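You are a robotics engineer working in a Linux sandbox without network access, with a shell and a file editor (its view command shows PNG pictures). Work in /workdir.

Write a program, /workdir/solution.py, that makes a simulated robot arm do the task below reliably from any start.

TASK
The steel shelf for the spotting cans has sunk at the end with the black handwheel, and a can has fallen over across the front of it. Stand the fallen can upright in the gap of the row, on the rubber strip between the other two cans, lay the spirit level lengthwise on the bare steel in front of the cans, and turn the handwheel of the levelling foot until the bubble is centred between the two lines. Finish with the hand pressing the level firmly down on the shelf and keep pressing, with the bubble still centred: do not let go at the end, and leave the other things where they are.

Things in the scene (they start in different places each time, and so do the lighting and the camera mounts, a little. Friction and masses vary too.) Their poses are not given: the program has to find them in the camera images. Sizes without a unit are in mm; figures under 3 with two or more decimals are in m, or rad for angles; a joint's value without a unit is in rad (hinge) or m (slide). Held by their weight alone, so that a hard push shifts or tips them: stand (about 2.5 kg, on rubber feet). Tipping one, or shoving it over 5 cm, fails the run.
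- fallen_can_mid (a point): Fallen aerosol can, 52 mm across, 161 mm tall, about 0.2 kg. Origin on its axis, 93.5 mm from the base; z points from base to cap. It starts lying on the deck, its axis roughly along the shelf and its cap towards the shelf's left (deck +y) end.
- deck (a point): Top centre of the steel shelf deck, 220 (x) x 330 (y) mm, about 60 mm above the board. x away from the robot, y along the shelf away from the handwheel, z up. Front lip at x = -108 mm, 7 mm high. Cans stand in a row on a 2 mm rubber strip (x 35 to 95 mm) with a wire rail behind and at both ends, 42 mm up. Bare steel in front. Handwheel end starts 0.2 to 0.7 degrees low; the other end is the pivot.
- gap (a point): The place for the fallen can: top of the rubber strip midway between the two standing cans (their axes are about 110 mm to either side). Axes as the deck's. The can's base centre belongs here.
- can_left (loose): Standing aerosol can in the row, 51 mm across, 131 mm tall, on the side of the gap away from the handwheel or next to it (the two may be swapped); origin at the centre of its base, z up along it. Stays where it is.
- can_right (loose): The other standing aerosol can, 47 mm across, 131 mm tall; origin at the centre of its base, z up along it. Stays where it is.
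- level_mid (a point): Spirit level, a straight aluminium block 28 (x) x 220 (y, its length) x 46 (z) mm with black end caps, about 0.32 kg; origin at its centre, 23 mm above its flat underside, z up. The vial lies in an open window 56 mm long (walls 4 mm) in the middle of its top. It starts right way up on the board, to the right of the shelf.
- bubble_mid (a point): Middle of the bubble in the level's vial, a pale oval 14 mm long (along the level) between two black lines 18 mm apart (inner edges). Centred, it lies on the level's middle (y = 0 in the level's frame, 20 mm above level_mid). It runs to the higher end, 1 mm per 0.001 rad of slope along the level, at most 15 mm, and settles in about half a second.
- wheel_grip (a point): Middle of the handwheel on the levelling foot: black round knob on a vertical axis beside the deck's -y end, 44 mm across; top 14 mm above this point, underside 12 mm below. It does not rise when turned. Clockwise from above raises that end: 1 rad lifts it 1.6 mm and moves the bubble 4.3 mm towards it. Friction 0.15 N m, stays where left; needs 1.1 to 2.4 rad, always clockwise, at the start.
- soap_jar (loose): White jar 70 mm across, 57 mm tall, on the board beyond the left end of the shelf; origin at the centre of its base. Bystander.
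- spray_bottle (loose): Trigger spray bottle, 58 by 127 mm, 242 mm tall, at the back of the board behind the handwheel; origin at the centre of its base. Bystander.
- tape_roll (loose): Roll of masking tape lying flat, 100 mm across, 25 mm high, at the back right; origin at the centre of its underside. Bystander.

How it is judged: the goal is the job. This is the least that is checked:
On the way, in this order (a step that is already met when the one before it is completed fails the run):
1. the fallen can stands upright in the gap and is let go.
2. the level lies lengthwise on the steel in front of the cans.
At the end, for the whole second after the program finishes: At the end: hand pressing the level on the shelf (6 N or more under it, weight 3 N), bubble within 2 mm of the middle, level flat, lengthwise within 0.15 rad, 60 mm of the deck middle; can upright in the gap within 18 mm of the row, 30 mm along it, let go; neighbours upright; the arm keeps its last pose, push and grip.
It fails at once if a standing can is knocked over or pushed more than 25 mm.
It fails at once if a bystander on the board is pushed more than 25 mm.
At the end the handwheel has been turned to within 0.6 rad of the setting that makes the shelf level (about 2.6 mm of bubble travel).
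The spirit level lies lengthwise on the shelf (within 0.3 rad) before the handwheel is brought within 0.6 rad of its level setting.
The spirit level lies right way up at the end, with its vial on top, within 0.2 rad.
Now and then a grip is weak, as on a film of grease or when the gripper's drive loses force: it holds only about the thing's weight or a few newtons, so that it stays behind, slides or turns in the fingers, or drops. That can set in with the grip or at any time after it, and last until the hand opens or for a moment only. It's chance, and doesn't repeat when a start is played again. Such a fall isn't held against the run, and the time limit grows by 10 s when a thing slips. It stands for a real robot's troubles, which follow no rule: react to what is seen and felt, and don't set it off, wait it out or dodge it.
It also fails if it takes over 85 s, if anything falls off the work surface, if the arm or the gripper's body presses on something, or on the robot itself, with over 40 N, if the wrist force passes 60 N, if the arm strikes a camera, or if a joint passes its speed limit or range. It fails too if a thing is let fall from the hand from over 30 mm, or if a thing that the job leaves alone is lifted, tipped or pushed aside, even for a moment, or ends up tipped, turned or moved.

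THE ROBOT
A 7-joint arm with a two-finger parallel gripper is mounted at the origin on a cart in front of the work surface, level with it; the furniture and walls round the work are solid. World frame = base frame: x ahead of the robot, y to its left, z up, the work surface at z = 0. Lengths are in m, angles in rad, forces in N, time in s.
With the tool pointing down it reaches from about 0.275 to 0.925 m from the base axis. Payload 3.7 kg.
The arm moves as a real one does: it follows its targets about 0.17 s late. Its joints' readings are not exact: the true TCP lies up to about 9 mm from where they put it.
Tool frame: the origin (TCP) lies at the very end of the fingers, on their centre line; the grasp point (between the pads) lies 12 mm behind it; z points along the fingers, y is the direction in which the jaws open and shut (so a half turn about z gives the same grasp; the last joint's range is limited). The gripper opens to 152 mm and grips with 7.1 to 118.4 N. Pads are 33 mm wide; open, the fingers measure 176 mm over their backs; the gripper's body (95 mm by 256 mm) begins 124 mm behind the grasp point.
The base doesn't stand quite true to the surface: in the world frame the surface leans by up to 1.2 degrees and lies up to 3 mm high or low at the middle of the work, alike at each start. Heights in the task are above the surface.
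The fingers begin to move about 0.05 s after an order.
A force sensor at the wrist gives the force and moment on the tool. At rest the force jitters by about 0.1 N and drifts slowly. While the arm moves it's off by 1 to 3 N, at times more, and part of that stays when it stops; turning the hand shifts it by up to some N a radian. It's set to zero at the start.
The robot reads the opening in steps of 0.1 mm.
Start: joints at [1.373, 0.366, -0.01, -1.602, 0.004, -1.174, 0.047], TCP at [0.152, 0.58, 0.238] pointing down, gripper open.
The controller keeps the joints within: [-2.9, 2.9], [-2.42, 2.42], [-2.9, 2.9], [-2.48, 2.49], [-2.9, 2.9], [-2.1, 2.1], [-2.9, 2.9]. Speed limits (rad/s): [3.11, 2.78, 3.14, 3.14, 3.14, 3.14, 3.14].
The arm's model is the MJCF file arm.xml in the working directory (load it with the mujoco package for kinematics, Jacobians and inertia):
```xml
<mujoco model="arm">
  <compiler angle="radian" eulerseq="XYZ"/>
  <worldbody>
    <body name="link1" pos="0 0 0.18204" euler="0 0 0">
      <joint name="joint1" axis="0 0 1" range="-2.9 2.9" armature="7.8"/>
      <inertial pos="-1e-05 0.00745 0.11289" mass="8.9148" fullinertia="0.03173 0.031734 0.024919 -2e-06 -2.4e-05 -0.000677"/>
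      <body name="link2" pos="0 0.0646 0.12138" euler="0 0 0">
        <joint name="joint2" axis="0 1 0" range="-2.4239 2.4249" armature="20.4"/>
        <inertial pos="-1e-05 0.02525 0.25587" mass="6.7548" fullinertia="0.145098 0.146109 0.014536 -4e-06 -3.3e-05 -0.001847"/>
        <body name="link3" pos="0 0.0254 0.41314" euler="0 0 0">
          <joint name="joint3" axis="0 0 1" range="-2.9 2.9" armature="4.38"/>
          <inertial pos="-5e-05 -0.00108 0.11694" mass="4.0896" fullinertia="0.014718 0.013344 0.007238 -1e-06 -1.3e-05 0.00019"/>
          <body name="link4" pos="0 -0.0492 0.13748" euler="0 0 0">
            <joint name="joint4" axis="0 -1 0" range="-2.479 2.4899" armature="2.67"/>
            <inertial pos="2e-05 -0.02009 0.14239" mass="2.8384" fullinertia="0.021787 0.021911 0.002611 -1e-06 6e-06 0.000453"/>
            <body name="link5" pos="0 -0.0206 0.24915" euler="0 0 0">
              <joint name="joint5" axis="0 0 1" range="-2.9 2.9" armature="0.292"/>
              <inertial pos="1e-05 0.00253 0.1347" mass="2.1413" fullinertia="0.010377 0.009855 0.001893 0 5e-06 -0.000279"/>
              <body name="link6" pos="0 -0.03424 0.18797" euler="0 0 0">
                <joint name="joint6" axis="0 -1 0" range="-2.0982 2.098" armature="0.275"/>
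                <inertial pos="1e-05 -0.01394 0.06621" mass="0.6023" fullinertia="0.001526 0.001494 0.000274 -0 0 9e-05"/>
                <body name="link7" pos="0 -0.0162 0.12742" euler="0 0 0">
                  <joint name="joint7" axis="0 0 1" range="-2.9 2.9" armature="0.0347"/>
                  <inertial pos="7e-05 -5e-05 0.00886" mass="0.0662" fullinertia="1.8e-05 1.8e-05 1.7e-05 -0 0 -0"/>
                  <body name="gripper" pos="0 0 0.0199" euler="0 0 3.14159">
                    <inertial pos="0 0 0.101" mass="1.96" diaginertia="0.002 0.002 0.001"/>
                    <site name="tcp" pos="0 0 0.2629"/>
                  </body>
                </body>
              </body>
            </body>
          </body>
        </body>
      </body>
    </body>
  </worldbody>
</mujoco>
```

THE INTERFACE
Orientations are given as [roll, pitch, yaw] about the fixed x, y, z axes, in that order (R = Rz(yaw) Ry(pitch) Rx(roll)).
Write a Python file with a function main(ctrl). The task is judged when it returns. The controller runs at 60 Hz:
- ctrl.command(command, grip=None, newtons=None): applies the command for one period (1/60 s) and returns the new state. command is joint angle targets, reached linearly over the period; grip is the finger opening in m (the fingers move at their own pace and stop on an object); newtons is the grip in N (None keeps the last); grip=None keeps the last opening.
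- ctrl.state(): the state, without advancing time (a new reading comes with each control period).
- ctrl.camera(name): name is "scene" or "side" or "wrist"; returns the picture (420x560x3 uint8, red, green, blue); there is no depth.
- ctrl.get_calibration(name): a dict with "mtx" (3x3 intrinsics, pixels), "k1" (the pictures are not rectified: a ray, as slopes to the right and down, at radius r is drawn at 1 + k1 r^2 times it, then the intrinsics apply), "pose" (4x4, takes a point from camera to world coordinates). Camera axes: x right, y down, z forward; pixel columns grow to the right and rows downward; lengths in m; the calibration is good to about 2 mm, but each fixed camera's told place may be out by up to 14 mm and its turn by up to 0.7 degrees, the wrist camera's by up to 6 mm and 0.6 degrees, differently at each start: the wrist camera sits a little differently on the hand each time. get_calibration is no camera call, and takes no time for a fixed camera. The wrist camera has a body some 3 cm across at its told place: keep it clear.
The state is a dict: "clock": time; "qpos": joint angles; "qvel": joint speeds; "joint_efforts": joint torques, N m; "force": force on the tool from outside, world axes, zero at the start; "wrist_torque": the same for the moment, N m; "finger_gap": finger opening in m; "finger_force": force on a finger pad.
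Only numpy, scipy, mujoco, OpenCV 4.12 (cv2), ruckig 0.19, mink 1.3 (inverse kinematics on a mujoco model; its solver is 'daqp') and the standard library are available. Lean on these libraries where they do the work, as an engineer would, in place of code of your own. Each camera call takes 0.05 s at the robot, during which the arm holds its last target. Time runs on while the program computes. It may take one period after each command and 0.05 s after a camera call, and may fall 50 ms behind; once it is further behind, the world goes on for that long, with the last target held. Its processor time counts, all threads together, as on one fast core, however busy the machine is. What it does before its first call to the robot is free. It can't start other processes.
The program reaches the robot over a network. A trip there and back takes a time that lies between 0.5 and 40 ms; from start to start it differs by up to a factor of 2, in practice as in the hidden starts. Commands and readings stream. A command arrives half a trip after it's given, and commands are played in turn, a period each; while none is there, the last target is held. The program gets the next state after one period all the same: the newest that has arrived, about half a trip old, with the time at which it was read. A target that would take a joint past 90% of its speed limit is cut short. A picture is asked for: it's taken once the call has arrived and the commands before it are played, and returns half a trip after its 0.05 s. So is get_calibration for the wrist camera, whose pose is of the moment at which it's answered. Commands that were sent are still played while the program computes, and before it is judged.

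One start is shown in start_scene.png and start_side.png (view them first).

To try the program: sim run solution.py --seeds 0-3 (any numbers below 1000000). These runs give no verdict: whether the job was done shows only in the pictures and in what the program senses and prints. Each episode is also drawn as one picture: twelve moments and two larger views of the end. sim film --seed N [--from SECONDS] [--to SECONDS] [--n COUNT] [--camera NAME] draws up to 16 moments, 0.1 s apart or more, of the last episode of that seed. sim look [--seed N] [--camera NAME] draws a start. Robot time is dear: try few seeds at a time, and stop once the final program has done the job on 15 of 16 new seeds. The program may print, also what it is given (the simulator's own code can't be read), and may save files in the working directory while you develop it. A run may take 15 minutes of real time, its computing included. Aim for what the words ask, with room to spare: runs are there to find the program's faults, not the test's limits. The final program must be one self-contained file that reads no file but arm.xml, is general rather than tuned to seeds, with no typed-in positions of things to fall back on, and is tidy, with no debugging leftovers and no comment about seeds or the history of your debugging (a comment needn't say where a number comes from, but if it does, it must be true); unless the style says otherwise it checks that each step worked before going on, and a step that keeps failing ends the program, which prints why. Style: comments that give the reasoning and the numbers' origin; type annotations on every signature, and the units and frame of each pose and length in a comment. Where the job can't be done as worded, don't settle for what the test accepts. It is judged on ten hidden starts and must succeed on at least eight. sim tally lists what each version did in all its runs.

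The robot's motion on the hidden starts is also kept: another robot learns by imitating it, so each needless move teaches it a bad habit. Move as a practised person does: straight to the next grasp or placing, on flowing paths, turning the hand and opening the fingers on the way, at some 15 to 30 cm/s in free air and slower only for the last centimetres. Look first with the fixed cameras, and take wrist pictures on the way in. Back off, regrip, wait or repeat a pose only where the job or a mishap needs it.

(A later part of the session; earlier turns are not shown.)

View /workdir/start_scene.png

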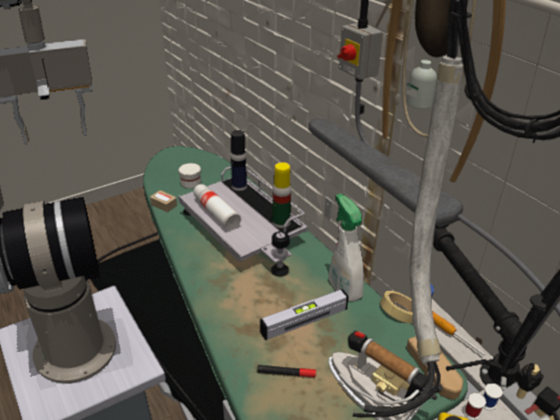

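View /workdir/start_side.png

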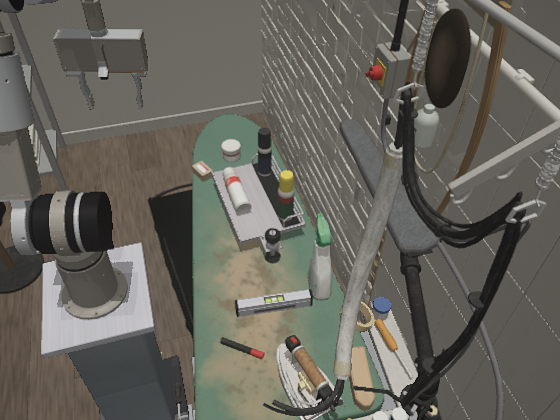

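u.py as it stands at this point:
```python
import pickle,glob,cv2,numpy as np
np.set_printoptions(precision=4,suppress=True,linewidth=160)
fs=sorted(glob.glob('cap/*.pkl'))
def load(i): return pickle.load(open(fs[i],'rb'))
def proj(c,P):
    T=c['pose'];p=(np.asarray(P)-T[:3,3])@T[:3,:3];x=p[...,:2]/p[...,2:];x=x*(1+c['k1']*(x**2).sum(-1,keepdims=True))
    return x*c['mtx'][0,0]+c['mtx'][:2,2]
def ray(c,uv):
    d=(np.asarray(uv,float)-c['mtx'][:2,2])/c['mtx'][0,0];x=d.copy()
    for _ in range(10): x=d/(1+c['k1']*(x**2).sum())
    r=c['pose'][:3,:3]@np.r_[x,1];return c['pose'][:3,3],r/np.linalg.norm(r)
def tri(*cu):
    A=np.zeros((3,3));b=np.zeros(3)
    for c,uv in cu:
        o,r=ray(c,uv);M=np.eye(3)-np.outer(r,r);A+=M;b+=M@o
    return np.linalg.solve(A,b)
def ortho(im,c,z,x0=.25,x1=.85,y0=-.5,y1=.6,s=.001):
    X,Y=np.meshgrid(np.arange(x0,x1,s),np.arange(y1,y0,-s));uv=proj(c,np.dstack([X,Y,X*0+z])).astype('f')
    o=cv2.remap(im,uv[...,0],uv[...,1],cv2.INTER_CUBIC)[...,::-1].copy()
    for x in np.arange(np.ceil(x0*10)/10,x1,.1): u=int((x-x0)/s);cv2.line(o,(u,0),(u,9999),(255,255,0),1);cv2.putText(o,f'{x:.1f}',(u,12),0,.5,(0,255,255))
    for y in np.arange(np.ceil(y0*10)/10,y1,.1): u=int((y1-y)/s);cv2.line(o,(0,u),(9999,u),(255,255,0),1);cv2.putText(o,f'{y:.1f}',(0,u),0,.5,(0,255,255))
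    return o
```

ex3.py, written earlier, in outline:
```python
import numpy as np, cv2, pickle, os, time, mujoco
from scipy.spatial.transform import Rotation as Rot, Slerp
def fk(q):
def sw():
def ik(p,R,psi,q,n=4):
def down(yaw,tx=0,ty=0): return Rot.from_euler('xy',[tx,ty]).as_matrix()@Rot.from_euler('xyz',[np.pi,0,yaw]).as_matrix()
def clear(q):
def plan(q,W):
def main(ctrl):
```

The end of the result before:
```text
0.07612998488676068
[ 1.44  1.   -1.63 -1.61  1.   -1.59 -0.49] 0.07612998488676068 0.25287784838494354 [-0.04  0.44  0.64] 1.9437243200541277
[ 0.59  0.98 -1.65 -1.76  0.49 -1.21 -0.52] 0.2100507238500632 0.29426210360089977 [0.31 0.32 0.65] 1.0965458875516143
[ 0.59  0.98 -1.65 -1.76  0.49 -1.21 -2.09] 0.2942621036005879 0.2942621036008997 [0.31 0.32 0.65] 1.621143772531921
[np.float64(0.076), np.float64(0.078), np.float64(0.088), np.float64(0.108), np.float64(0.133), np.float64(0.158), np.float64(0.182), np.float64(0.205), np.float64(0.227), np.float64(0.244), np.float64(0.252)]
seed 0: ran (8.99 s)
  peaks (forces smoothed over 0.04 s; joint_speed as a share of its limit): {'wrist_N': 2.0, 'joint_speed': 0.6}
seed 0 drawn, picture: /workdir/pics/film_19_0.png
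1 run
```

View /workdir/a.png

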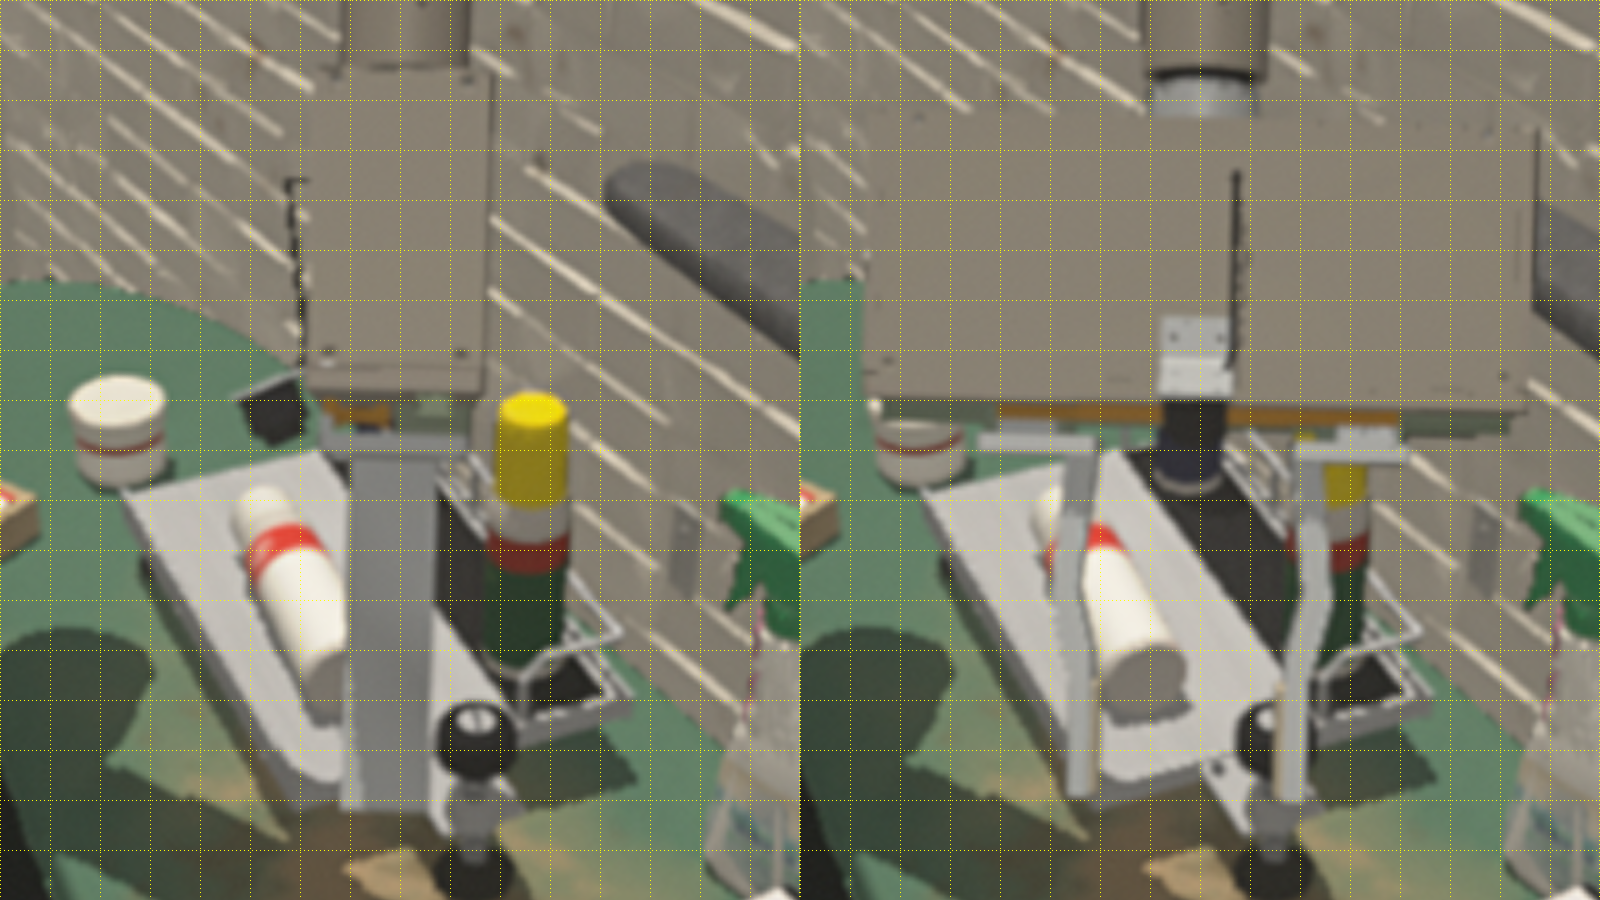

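```bash
cd /workdir; python -c "
from u import *
import ex3
ims=[]
for i in range(12):
    d=load(i);p,R=ex3.fk(d['state']['qpos']);im,c=d['wrist']
    T=np.eye(4);T[:3,:3]=R;T[:3,3]=p
    if i<2: print(np.linalg.inv(T)@c['pose'])
    w=cv2.resize(im[...,::-1],None,fx=4,fy=4,interpolation=cv2.INTER_CUBIC)
    for s in (-1,1):
      for y in (.0762,.0792,.0882):
        for x in (-.0165,.0165):
          for z in (0,-.046):
            u=proj(c,p+R@[x,s*y,z])*4+1.5;cv2.circle(w,tuple(np.round(u).astype(int)),2,(0,0,255),-1)
    ims.append(np.hstack([w[860:1300,400:780],w[860:1300,1480:1860]]))
cv2.imwrite('a.png',np.vstack([np.hstack(ims[i:i+3]) for i in (0,3,6,9)]))"
```

View /workdir/a.png

```text
[[ 0.0013 -0.9776 -0.2104  0.0755]
 [ 1.      0.0013  0.0004 -0.0013]
 [-0.0001 -0.2104  0.9776 -0.2422]
 [ 0.      0.      0.      1.    ]]
[[ 0.0013 -0.9776 -0.2104  0.0755]
 [ 1.      0.0013  0.0004 -0.0013]
 [-0.0001 -0.2104  0.9776 -0.2422]
 [ 0.      0.      0.      1.    ]]
```

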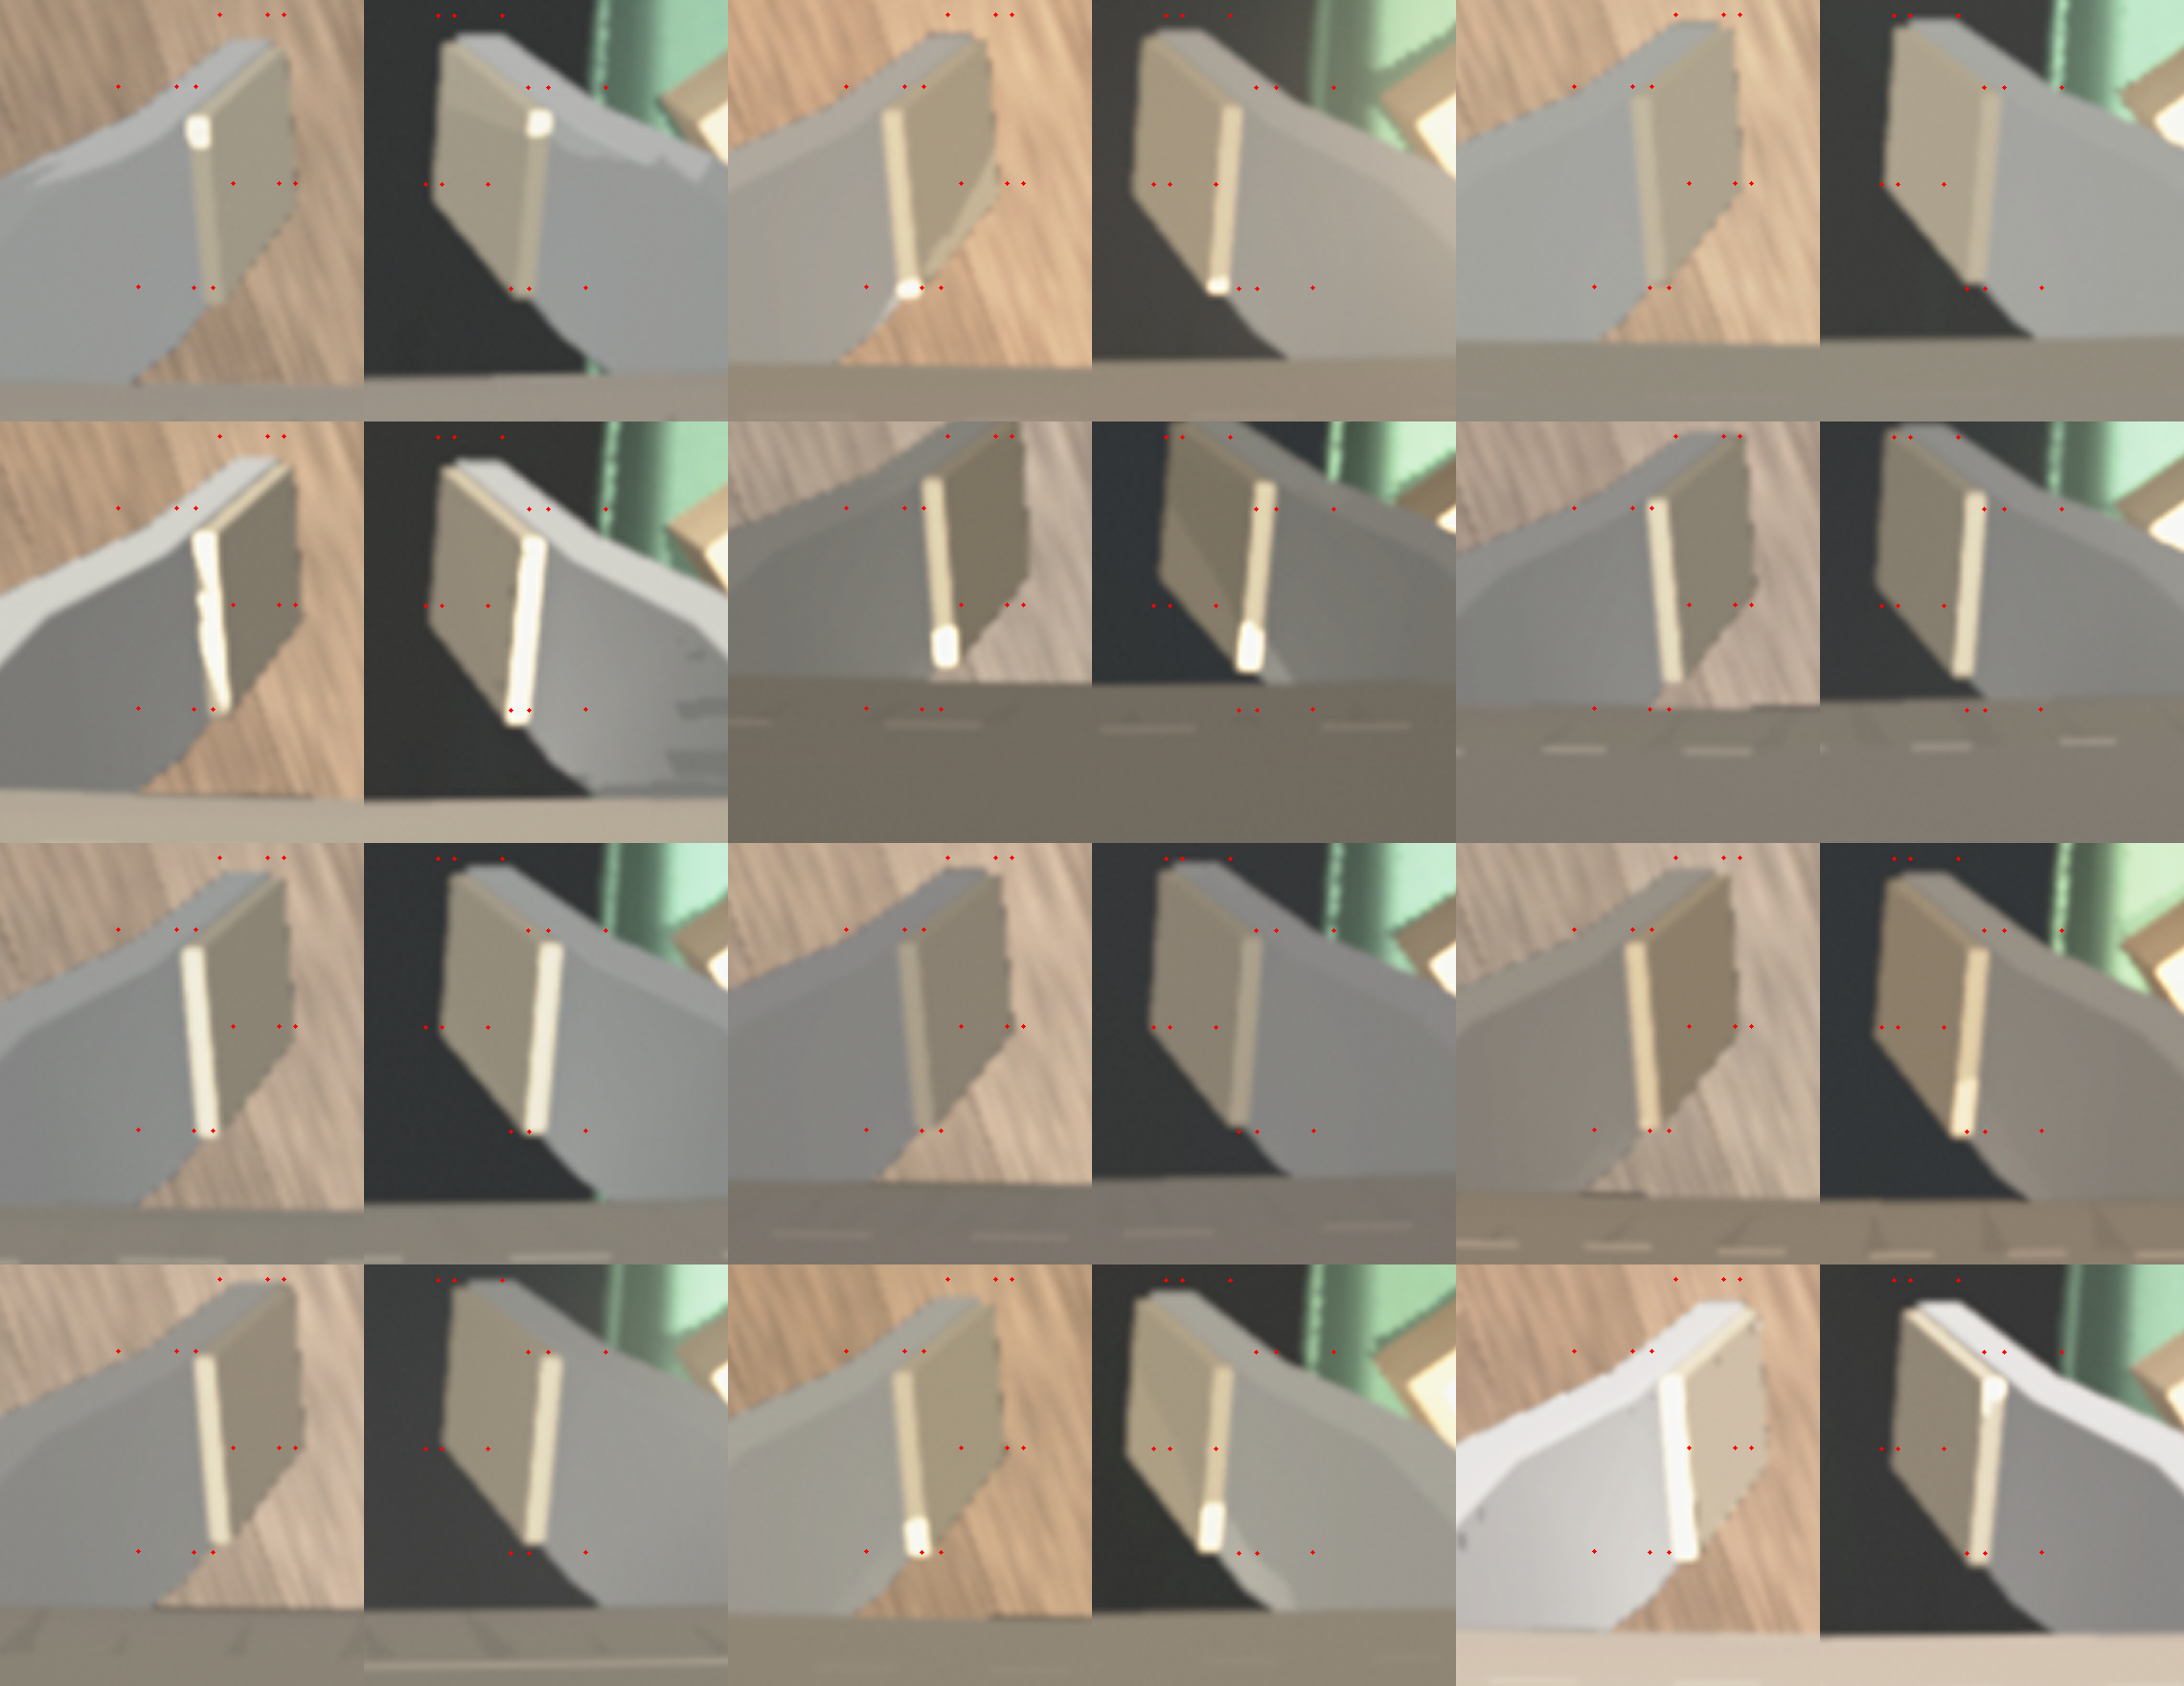

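```bash
cd /workdir; cat > p1.py <<'E'
from __future__ import annotations

from collections import deque
from dataclasses import dataclass, replace
from typing import Any, Callable, Sequence

import cv2
import mink
import mujoco
import numpy as np
from scipy.spatial.transform import Rotation

Array = np.ndarray
cv2.setNumThreads(1)
X, Y, Z = np.eye(3)

# ---------------------------------------------------------------- sizes (m)
# From the task sheet.
DECK_HALF_X, DECK_HALF_Y, DECK_HEIGHT = 0.110, 0.165, 0.060
STRIP_FRONT, STRIP_BACK, STRIP_TOP = 0.035, 0.095, 0.002   # deck frame
ROW_X, ROW_PITCH = 0.065, 0.110                            # deck frame
CAN_RADIUS, CAN_MID = 0.026, 0.0935
LEVEL_HALF = np.array([0.014, 0.110, 0.023])
BUBBLE_PER_RAD = 0.0043
# Measured in wrist pictures.  The sheet's heights of the cans leave out their caps.
CAN_BAND = (0.0135, 0.0435)    # red band of the fallen can, along its axis from its origin
CAP_RADIUS = 0.021
ROW_CAN_HEIGHT = 0.181
KNOB_TOP = np.array([-0.022, -0.215, 0.060])   # deck frame; only where the search for it starts
KNOB_SCREW_RADIUS = 0.010
PAD = dict(half=0.015, near=-0.046, far=-0.001, thick=0.003)
BODY_EDGE = (0.031, -0.160)


class StepFailed(Exception):
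    """A step could not be done; the message says why."""


# ---------------------------------------------------------------- poses
# A pose is a 4x4 matrix (m) that takes points of the named thing to the world frame,
# unless a comment names another frame.
def pose(position: Sequence[float] = (0, 0, 0), rotvec: Sequence[float] = (0, 0, 0)) -> Array:
    """Pose from a position (m) and a rotation vector (rad)."""
    out = np.eye(4)
    out[:3, :3] = cv2.Rodrigues(np.asarray(rotvec, float))[0]
    out[:3, 3] = position
    return out


def inv(frame: Array) -> Array:
    return np.linalg.inv(frame)


def apply(frame: Array, points: Array) -> Array:
    """Take points (..., 3; m) through a pose."""
    return np.asarray(points) @ frame[:3, :3].T + frame[:3, 3]


def shifted(frame: Array, offset: Array) -> Array:
    """The pose moved by a world offset (m)."""
    return pose(offset) @ frame


def unit(vectors: Array) -> Array:
    return vectors / np.maximum(np.linalg.norm(vectors, axis=-1, keepdims=True), 1e-12)


# ---------------------------------------------------------------- pictures
@dataclass
class View:
    """A picture with the calibration and the camera pose that go with it."""
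    image: Array    # float32, red green blue, 0..255
    mtx: Array
    k1: float
    pose: Array

    def project(self, points: Array) -> Array:
        """Pixels of world points (m)."""
        local = (points - self.pose[:3, 3]) @ self.pose[:3, :3]
        slope = local[..., :2] / np.maximum(local[..., 2:], 1e-3)
        # The radius is capped so that rays far outside the picture cannot fold back into it.
        slope = slope * (1 + self.k1 * np.minimum((slope ** 2).sum(-1, keepdims=True), 1.5))
        return slope * np.diag(self.mtx)[:2] + self.mtx[:2, 2]

    def sample(self, pixels: Array) -> Array:
        """Colours at a 2-d array of pixels."""
        return cv2.remap(self.image, pixels.astype(np.float32), None, cv2.INTER_LINEAR,
                         borderMode=cv2.BORDER_REPLICATE)

    def on_plane(self, pixel: Array, height: float) -> Array:
        """World point (m) at which a pixel's ray meets the plane z = height."""
        slope = cv2.undistortPoints(np.array([[pixel]], float), self.mtx, np.array([self.k1, 0, 0, 0]))
        ray = self.pose[:3, :3] @ np.append(slope.ravel(), 1)
        return self.pose[:3, 3] + ray * (height - self.pose[2, 3]) / ray[2]


def blobs(mask: Array, least: int) -> list[Array]:
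    """Centres (pixels) of the mask's patches of at least `least` pixels, largest first."""
    _, _, stats, centres = cv2.connectedComponentsWithStats(mask.astype(np.uint8))
    order = 1 + np.argsort(-stats[1:, cv2.CC_STAT_AREA])
    return [centres[i] for i in order if stats[i, cv2.CC_STAT_AREA] >= least]


def is_red(colour: Array) -> Array:
    """The fallen can's band.  Ratios, so that the test holds in shadow too."""
    red, green, blue = np.moveaxis(colour, -1, 0)
    return (red > 1.7 * green) & (red > 1.7 * blue) & (red > 60)


def is_lime(colour: Array) -> Array:
    """The liquid in the level's vial."""
    red, green, blue = np.moveaxis(colour, -1, 0)
    return (green > 1.03 * red) & (red > 1.35 * blue) & (green > 1.55 * blue) & (green > 70)


# ---------------------------------------------------------------- outline fitting
# An outline is an (n, 10) array: a point on an edge, the edge's direction, a direction to its
# inner side (all in the thing's frame, m), and +1 / -1 / 0 for inner side brighter / darker / either.
def edge(start: Sequence[float], end: Sequence[float], inward: Array, count: int, bright: int = 0) -> Array:
    start, end = np.asarray(start, float), np.asarray(end, float)
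    rest = np.concatenate([unit(end - start), inward, [bright]])
    points = start + np.outer((np.arange(count) + 0.5) / count, end - start)
    return np.hstack([points, np.tile(rest, (count, 1))])


def ring(radius: float, height: float, angles: Array, inward: Array | None = None, bright: int = 0) -> Array:
    """Part of a circle about z; its inner side is the centre unless a direction is given."""
    out = np.column_stack([np.cos(angles), np.sin(angles), 0 * angles])
    along = np.column_stack([-out[:, 1], out[:, 0], 0 * angles])
    inner = -out if inward is None else np.tile(inward, (len(out), 1))
    return np.column_stack([radius * out + height * Z, along, inner, np.full(len(out), bright)])


def flanks(eye: Array, radius: float, low: float, high: float, count: int) -> Array:
    """The two sides of a cylinder about z, as seen from `eye` (cylinder frame, m)."""
    bearing = np.arctan2(eye[1], eye[0])
    spread = np.arccos(min(radius / np.hypot(eye[0], eye[1]), 1))
    outs = [np.array([np.cos(a), np.sin(a), 0]) for a in (bearing - spread, bearing + spread)]
    return np.vstack([edge(radius * o + low * Z, radius * o + high * Z, -o, count) for o in outs])


def fit_outline(views: Sequence[View], outline: Callable[[Array], Array], place: Callable[[Array], Array],
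                spread: Sequence[float]) -> tuple[Array, float]:
    """Lay a thing's outline on the edges in the pictures.

    outline(eye) gives the edges seen from a camera at `eye` (thing's frame, m); place(x) gives the
    thing's pose for parameters x, which are expected within `spread` (one sigma) of zero.  Returns
    the pose and the share of the outline that lies on an edge.  A sampling search finds the best
    overall match, which shadows and hidden parts do not mislead; least squares then refines it.
    """
    spread = np.asarray(spread, float)
    rng = np.random.default_rng(0)
    x = np.zeros(len(spread))
    for search in (1.0, 0.15, 0.0):
        frame = place(x * spread)
        nudged = [place((x + 0.01 * step) * spread) for step in np.eye(len(x))]
        measured = [edge_normals(v, outline(apply(inv(frame), v.pose[:3, 3])), frame, nudged) for v in views]
        gain = np.vstack([m[3] for m in measured])   # pixels across the edge per sigma
        if len(gain) < 12:
            return frame, 0.0
        reach = int(np.clip(2.5 * search * np.linalg.norm(gain, axis=1).max(), 3, 45))
        offsets = np.arange(-reach, reach + 0.25, 0.5)
        strength = np.vstack([edge_strength(v, *m[:3], offsets) for v, m in zip(views, measured)])
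        if search:
            x = x + sampled_match(strength, gain, x, search, rng)
            continue
        rows = np.arange(len(gain))
        peak = 1 + np.argmax(strength[:, 1:-1] * np.exp(-(offsets[1:-1] / 3) ** 2), axis=1)
        before, top, after = (strength[rows, peak + k] for k in (-1, 0, 1))
        found = offsets[peak] + 0.25 * np.clip((before - after) / np.minimum(before - 2 * top + after, -1e-6), -1, 1)
        step = np.zeros(len(x))
        for _ in range(6):
            # Cauchy weights of 0.5 pixel; the identity term is the prior on the parameters.
            weight = 4 * top ** 2 / (1 + ((found - gain @ step) / 0.5) ** 2)
            step = np.linalg.solve(gain.T * weight @ gain + np.eye(len(x)), gain.T @ (weight * found) - x)
        x = x + step
    support = np.mean((np.abs(found - gain @ step) < 1) & (top > 0.3))
    return place(x * spread), float(support)


def edge_normals(view: View, edges: Array, frame: Array, nudged: list[Array]) -> tuple[Array, Array, Array, Array]:
    """For the edge points in the picture: pixels, inward normals, polarity and motion per sigma."""
    points = edges[:, :3]
    pixels = view.project(apply(frame, points))
    along = unit(view.project(apply(frame, points + 1e-4 * edges[:, 3:6])) - pixels)
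    inward = view.project(apply(frame, points + 1e-4 * edges[:, 6:9])) - pixels
    normals = unit(inward - along * (inward * along).sum(1, keepdims=True))
    gain = np.column_stack([((view.project(apply(n, points)) - pixels) * normals).sum(1) / 0.01 for n in nudged])
    seen = ((pixels > 2) & (pixels < np.array(view.image.shape[1::-1]) - 3)).all(1)
    return pixels[seen], normals[seen], edges[seen, 9], gain[seen]


def edge_strength(view: View, pixels: Array, normals: Array, bright: Array, offsets: Array) -> Array:
    """How much like an edge (0..1) the picture is at each offset (pixels) along each normal."""
    if not len(pixels):
        return np.zeros((0, len(offsets)))
    wider = np.concatenate([offsets[0] - [1.0, 0.5], offsets, offsets[-1] + [0.5, 1.0]])
    colours = view.sample(pixels[:, None] + wider[:, None] * normals[:, None])
    change = colours[:, 4:] - colours[:, :-4]
    shade = unit(colours[:, 4:] + colours[:, :-4])
    light = (change * shade).sum(-1)
    # A shadow changes only the brightness, so a change of hue counts three times as much.
    hue = 3 * np.linalg.norm(change - light[..., None] * shade, axis=-1)
    light = np.where(light * bright[:, None] < 0, 0, light)
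    contrast = np.hypot(light, hue) / (colours.mean((1, 2))[:, None] + 30)
    return (contrast / (contrast + 0.15)).astype(np.float32)


def sampled_match(strength: Array, gain: Array, x: Array, search: float, rng: np.random.Generator) -> Array:
    """Cross-entropy search for the parameter step (in sigmas) that gathers the most edge strength."""
    count, width = strength.shape
    starts = np.arange(count) * width
    mean, cov = np.zeros(len(x)), np.eye(len(x)) * search ** 2
    for _ in range(8):
        steps = rng.multivariate_normal(mean, cov, 300)
        shifts = 2 * steps @ gain.T   # strength is sampled every half pixel
        blur = max(0.25 * shifts.std(0).mean(), 0.5)
        smooth = cv2.GaussianBlur(strength, (2 * int(2.5 * blur) + 1, 1), blur).ravel()
        columns = np.clip(shifts + width / 2, 0, width - 1).astype(int)
        score = smooth[starts + columns].sum(1) - 0.5 * ((x + steps) ** 2).sum(1)
        best = steps[np.argsort(-score)[:25]]
        mean = best.mean(0)
        cov = 0.85 * np.cov(best.T) + 0.15 * cov
    return mean


def free_about(frame: Array, axes: Sequence[int]) -> Callable[[Array], Array]:
    """Parameters that move a pose along (0..2) and turn it about (3..5) its own axes."""
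    def place(x: Array) -> Array:
        twist = np.zeros(6)
        twist[list(axes)] = x
        return frame @ pose(twist[:3], twist[3:])
    return place


# ---------------------------------------------------------------- the things' outlines
def finger_outline(gap: float) -> Array:
    """Tool frame: both pads at an opening of `gap` (m), and the edge of the gripper's body."""
    half, near, far, thick = PAD.values()
    parts = [edge((BODY_EDGE[0], -0.055, BODY_EDGE[1]), (BODY_EDGE[0], 0.055, BODY_EDGE[1]), -X, 16)]
    for side in (-1, 1):
        face, back = side * gap / 2, side * (gap / 2 + thick)
        parts += [edge((-half, face, far), (half, face, far), -Z, 10),
                  edge((-half, face, near), (-half, face, far), X, 10),
                  edge((half, back, near), (half, back, far), -X, 10),
                  edge((-half, back, near), (half, back, near), -side * Y, 10, 1),
                  edge((-half, face, near), (half, face, near), side * Y, 10, 1)]
    return np.vstack(parts)


def deck_outline(eye: Array) -> Array:
    """Deck frame: the bare steel, and the rubber strip between the cans."""
    x, y = DECK_HALF_X, DECK_HALF_Y
    lip = 0.007 if eye[0] > -x else -0.0
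    return np.vstack([edge((STRIP_FRONT, -0.15, 0.001), (STRIP_FRONT, 0.15, 0.001), -X, 36, 1),
                      edge((STRIP_BACK, -0.07, STRIP_TOP), (STRIP_BACK, 0.07, STRIP_TOP), X, 8, 1),
                      edge((-x, -y, 0.007), (-x, y, 0.007), X, 30),
                      edge((-0.1, y, 0), (0.03, y, 0), -Y, 24, 1),
                      edge((-0.1, -y, 0), (-0.05, -y, 0), Y, 14, 1),
                      edge((0.006, -y, 0), (0.03, -y, 0), Y, 8, 1)])


def can_outline(eye: Array) -> Array:
    """Frame of the fallen can: its sides, both edges of the red band, the cap, and the two ends."""
    bearing = np.arctan2(eye[1], eye[0])
    near = bearing + np.linspace(-1.1, 1.1, 10)
    ends = [ring(radius, height, near + np.pi * (eye[2] * np.sign(height) > abs(height)), -np.sign(height) * Z)
            for radius, height in ((CAN_RADIUS - 0.001, -CAN_MID), (CAP_RADIUS - 0.002, CAN_MID))]
    return np.vstack([flanks(eye, CAN_RADIUS, -0.085, CAN_BAND[0], 14), flanks(eye, CAN_RADIUS, *CAN_BAND, 10),
                      flanks(eye, CAP_RADIUS, 0.068, 0.09, 4), *ends,
                      ring(CAN_RADIUS, CAN_BAND[0], near, Z, -1), ring(CAN_RADIUS, CAN_BAND[1], near, -Z, -1)])


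def row_can_outline(eye: Array) -> Array:
    """Frame of a standing can (origin at its base): the cap, and the sides of the body."""
    far = np.arctan2(eye[1], eye[0]) + np.pi + np.linspace(-1.3, 1.3, 10)
    return np.vstack([ring(0.019, ROW_CAN_HEIGHT, far), flanks(eye, 0.020, 0.135, 0.175, 8),
                      flanks(eye, 0.0245, 0.05, 0.115, 8)])


def level_outline(eye: Array) -> Array:
    """Frame of the level: its bright top between the black caps, and the ends of the vial."""
    x, y, z = LEVEL_HALF
    parts = []
    for side in (-1, 1):
        parts += [edge((side * x, -0.1, z), (side * x, 0.1, z), -side * X, 24, 1),
                  edge((-0.012, side * 0.105, z), (0.012, side * 0.105, z), -side * Y, 8, 1),
                  edge((-0.008, side * 0.028, z), (0.008, side * 0.028, z), side * Y, 5, 1)]
    return np.vstack(parts)


def knob_outline(eye: Array) -> Array:
    """Frame of the knob's top: the bright screw head in the black knob."""
    return ring(KNOB_SCREW_RADIUS, 0, np.linspace(0, 2 * np.pi, 28, endpoint=False), bright=1)
E
cat > t1.py <<'E'
from u import load,fs,pickle
import ex3, time
import p1 as S
from p1 import *
np.set_printoptions(precision=4,suppress=True,linewidth=160)
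def V(x): return View(x[0].astype('f'),x[1]['mtx'],x[1]['k1'],x[1]['pose'])
def tool(q):
    p,R=ex3.fk(q);T=np.eye(4);T[:3,:3]=R;T[:3,3]=p;return T
def resid(v,E,T):
    px,n,b,g=edge_normals(v,E,T,[T]);off=np.arange(-3,3.1,.5);s=edge_strength(v,px,n,b,off);k=1+s[:,1:-1].argmax(1);r=np.arange(len(s))
    a,t,c=s[r,k-1],s[r,k],s[r,k+1];return off[k]+.25*np.clip((a-c)/np.minimum(a-2*t+c,-1e-6),-1,1)
def draw(v,items,k=3):
    w=cv2.resize(v.image[...,::-1].astype('u1'),None,fx=k,fy=k,interpolation=cv2.INTER_CUBIC)
    for ol,T in items:
        for u in v.project(apply(T,ol(apply(inv(T),v.pose[:3,3]))[:,:3])): cv2.circle(w,tuple(np.round((u+.5)*k-.5).astype(int).clip(-99,9999)),1,(255,0,255),-1)
    return w
def mount(d):
    v=V(d['wrist']);T=tool(d['state']['qpos']);E=finger_outline(d['state']['finger_gap']);M=inv(T)@v.pose;v=replace(v,pose=M)
    F,s=fit_outline([v],lambda e:E,lambda x:M@pose(x[:3],x[3:])@inv(M),[.003]*3+[.005]*3)
    return v,E,F,s,M
if __name__=='__main__':
    R=[];ims=[];Xs=[]
    for i in range(12):
        t=time.time();v,E,F,s,M=mount(load(i));D=inv(M)@inv(F)@M;x=np.r_[D[:3,3],Rotation.from_matrix(D[:3,:3]).as_rotvec()]*1e3;Xs.append(x);print(i,round(time.time()-t,3),s,x.round(1))
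        R.append(resid(v,E,F));w=draw(v,[(lambda e:E,F)],4);ims.append(np.hstack([w[860:1300,400:780],w[860:1300,1480:1860]]))
    R=np.median(R,0);print(np.mean(Xs,0),R[:16].mean(),R[16:].reshape(2,5,10).mean(2))
    cv2.imwrite('a.png',np.vstack([np.hstack(ims[i:i+3]) for i in (0,3,6,9)]))
E
python t1.py
```

View /workdir/a.png

```text
0 0.019 1.0 [-1.6  0.2 -2.  14.8  2.7  5.4]
1 0.013 0.9827586206896551 [ 3.7  1.3 -2.4 15.3  3.   3.9]
2 0.011 0.9827586206896551 [ 0.   3.4 -0.1 15.3  1.5  2.6]
3 0.011 0.9913793103448276 [-1.  -0.6 -4.7 11.3 -0.8 -3.3]
4 0.011 0.9655172413793104 [-1.6  7.5 -3.7  9.3  0.9 -1.8]
5 0.013 0.9137931034482759 [ 0.2  1.4 -6.  -2.6  0.2  5.4]
6 0.012 0.9741379310344828 [-1.6  2.4  1.4 15.3  1.2  3.9]
7 0.011 0.9310344827586207 [ 1.8 -1.3 -0.7 -1.1 -1.2  5. ]
8 0.012 0.853448275862069 [ 1.7 -1.9 -1.1 -0.6 -0.4 -4.1]
9 0.012 0.9827586206896551 [-2.1  2.4 -0.8  8.5 -1.5 -0.1]
10 0.013 0.9827586206896551 [ 3.6  1.  -6.3 13.   3.   4.2]
11 0.013 0.9137931034482759 [-1.5 -0.5 -5.9 10.8 -4.2 -0.4]
[ 0.1424  1.2877 -2.6893  9.1069  0.3578  1.7324] -0.044066180947993416 [[ 0.602  -0.5277 -0.2513 -0.2067 -0.3102]
 [ 0.3    -0.8148 -0.4095 -0.2705 -0.3266]]
```

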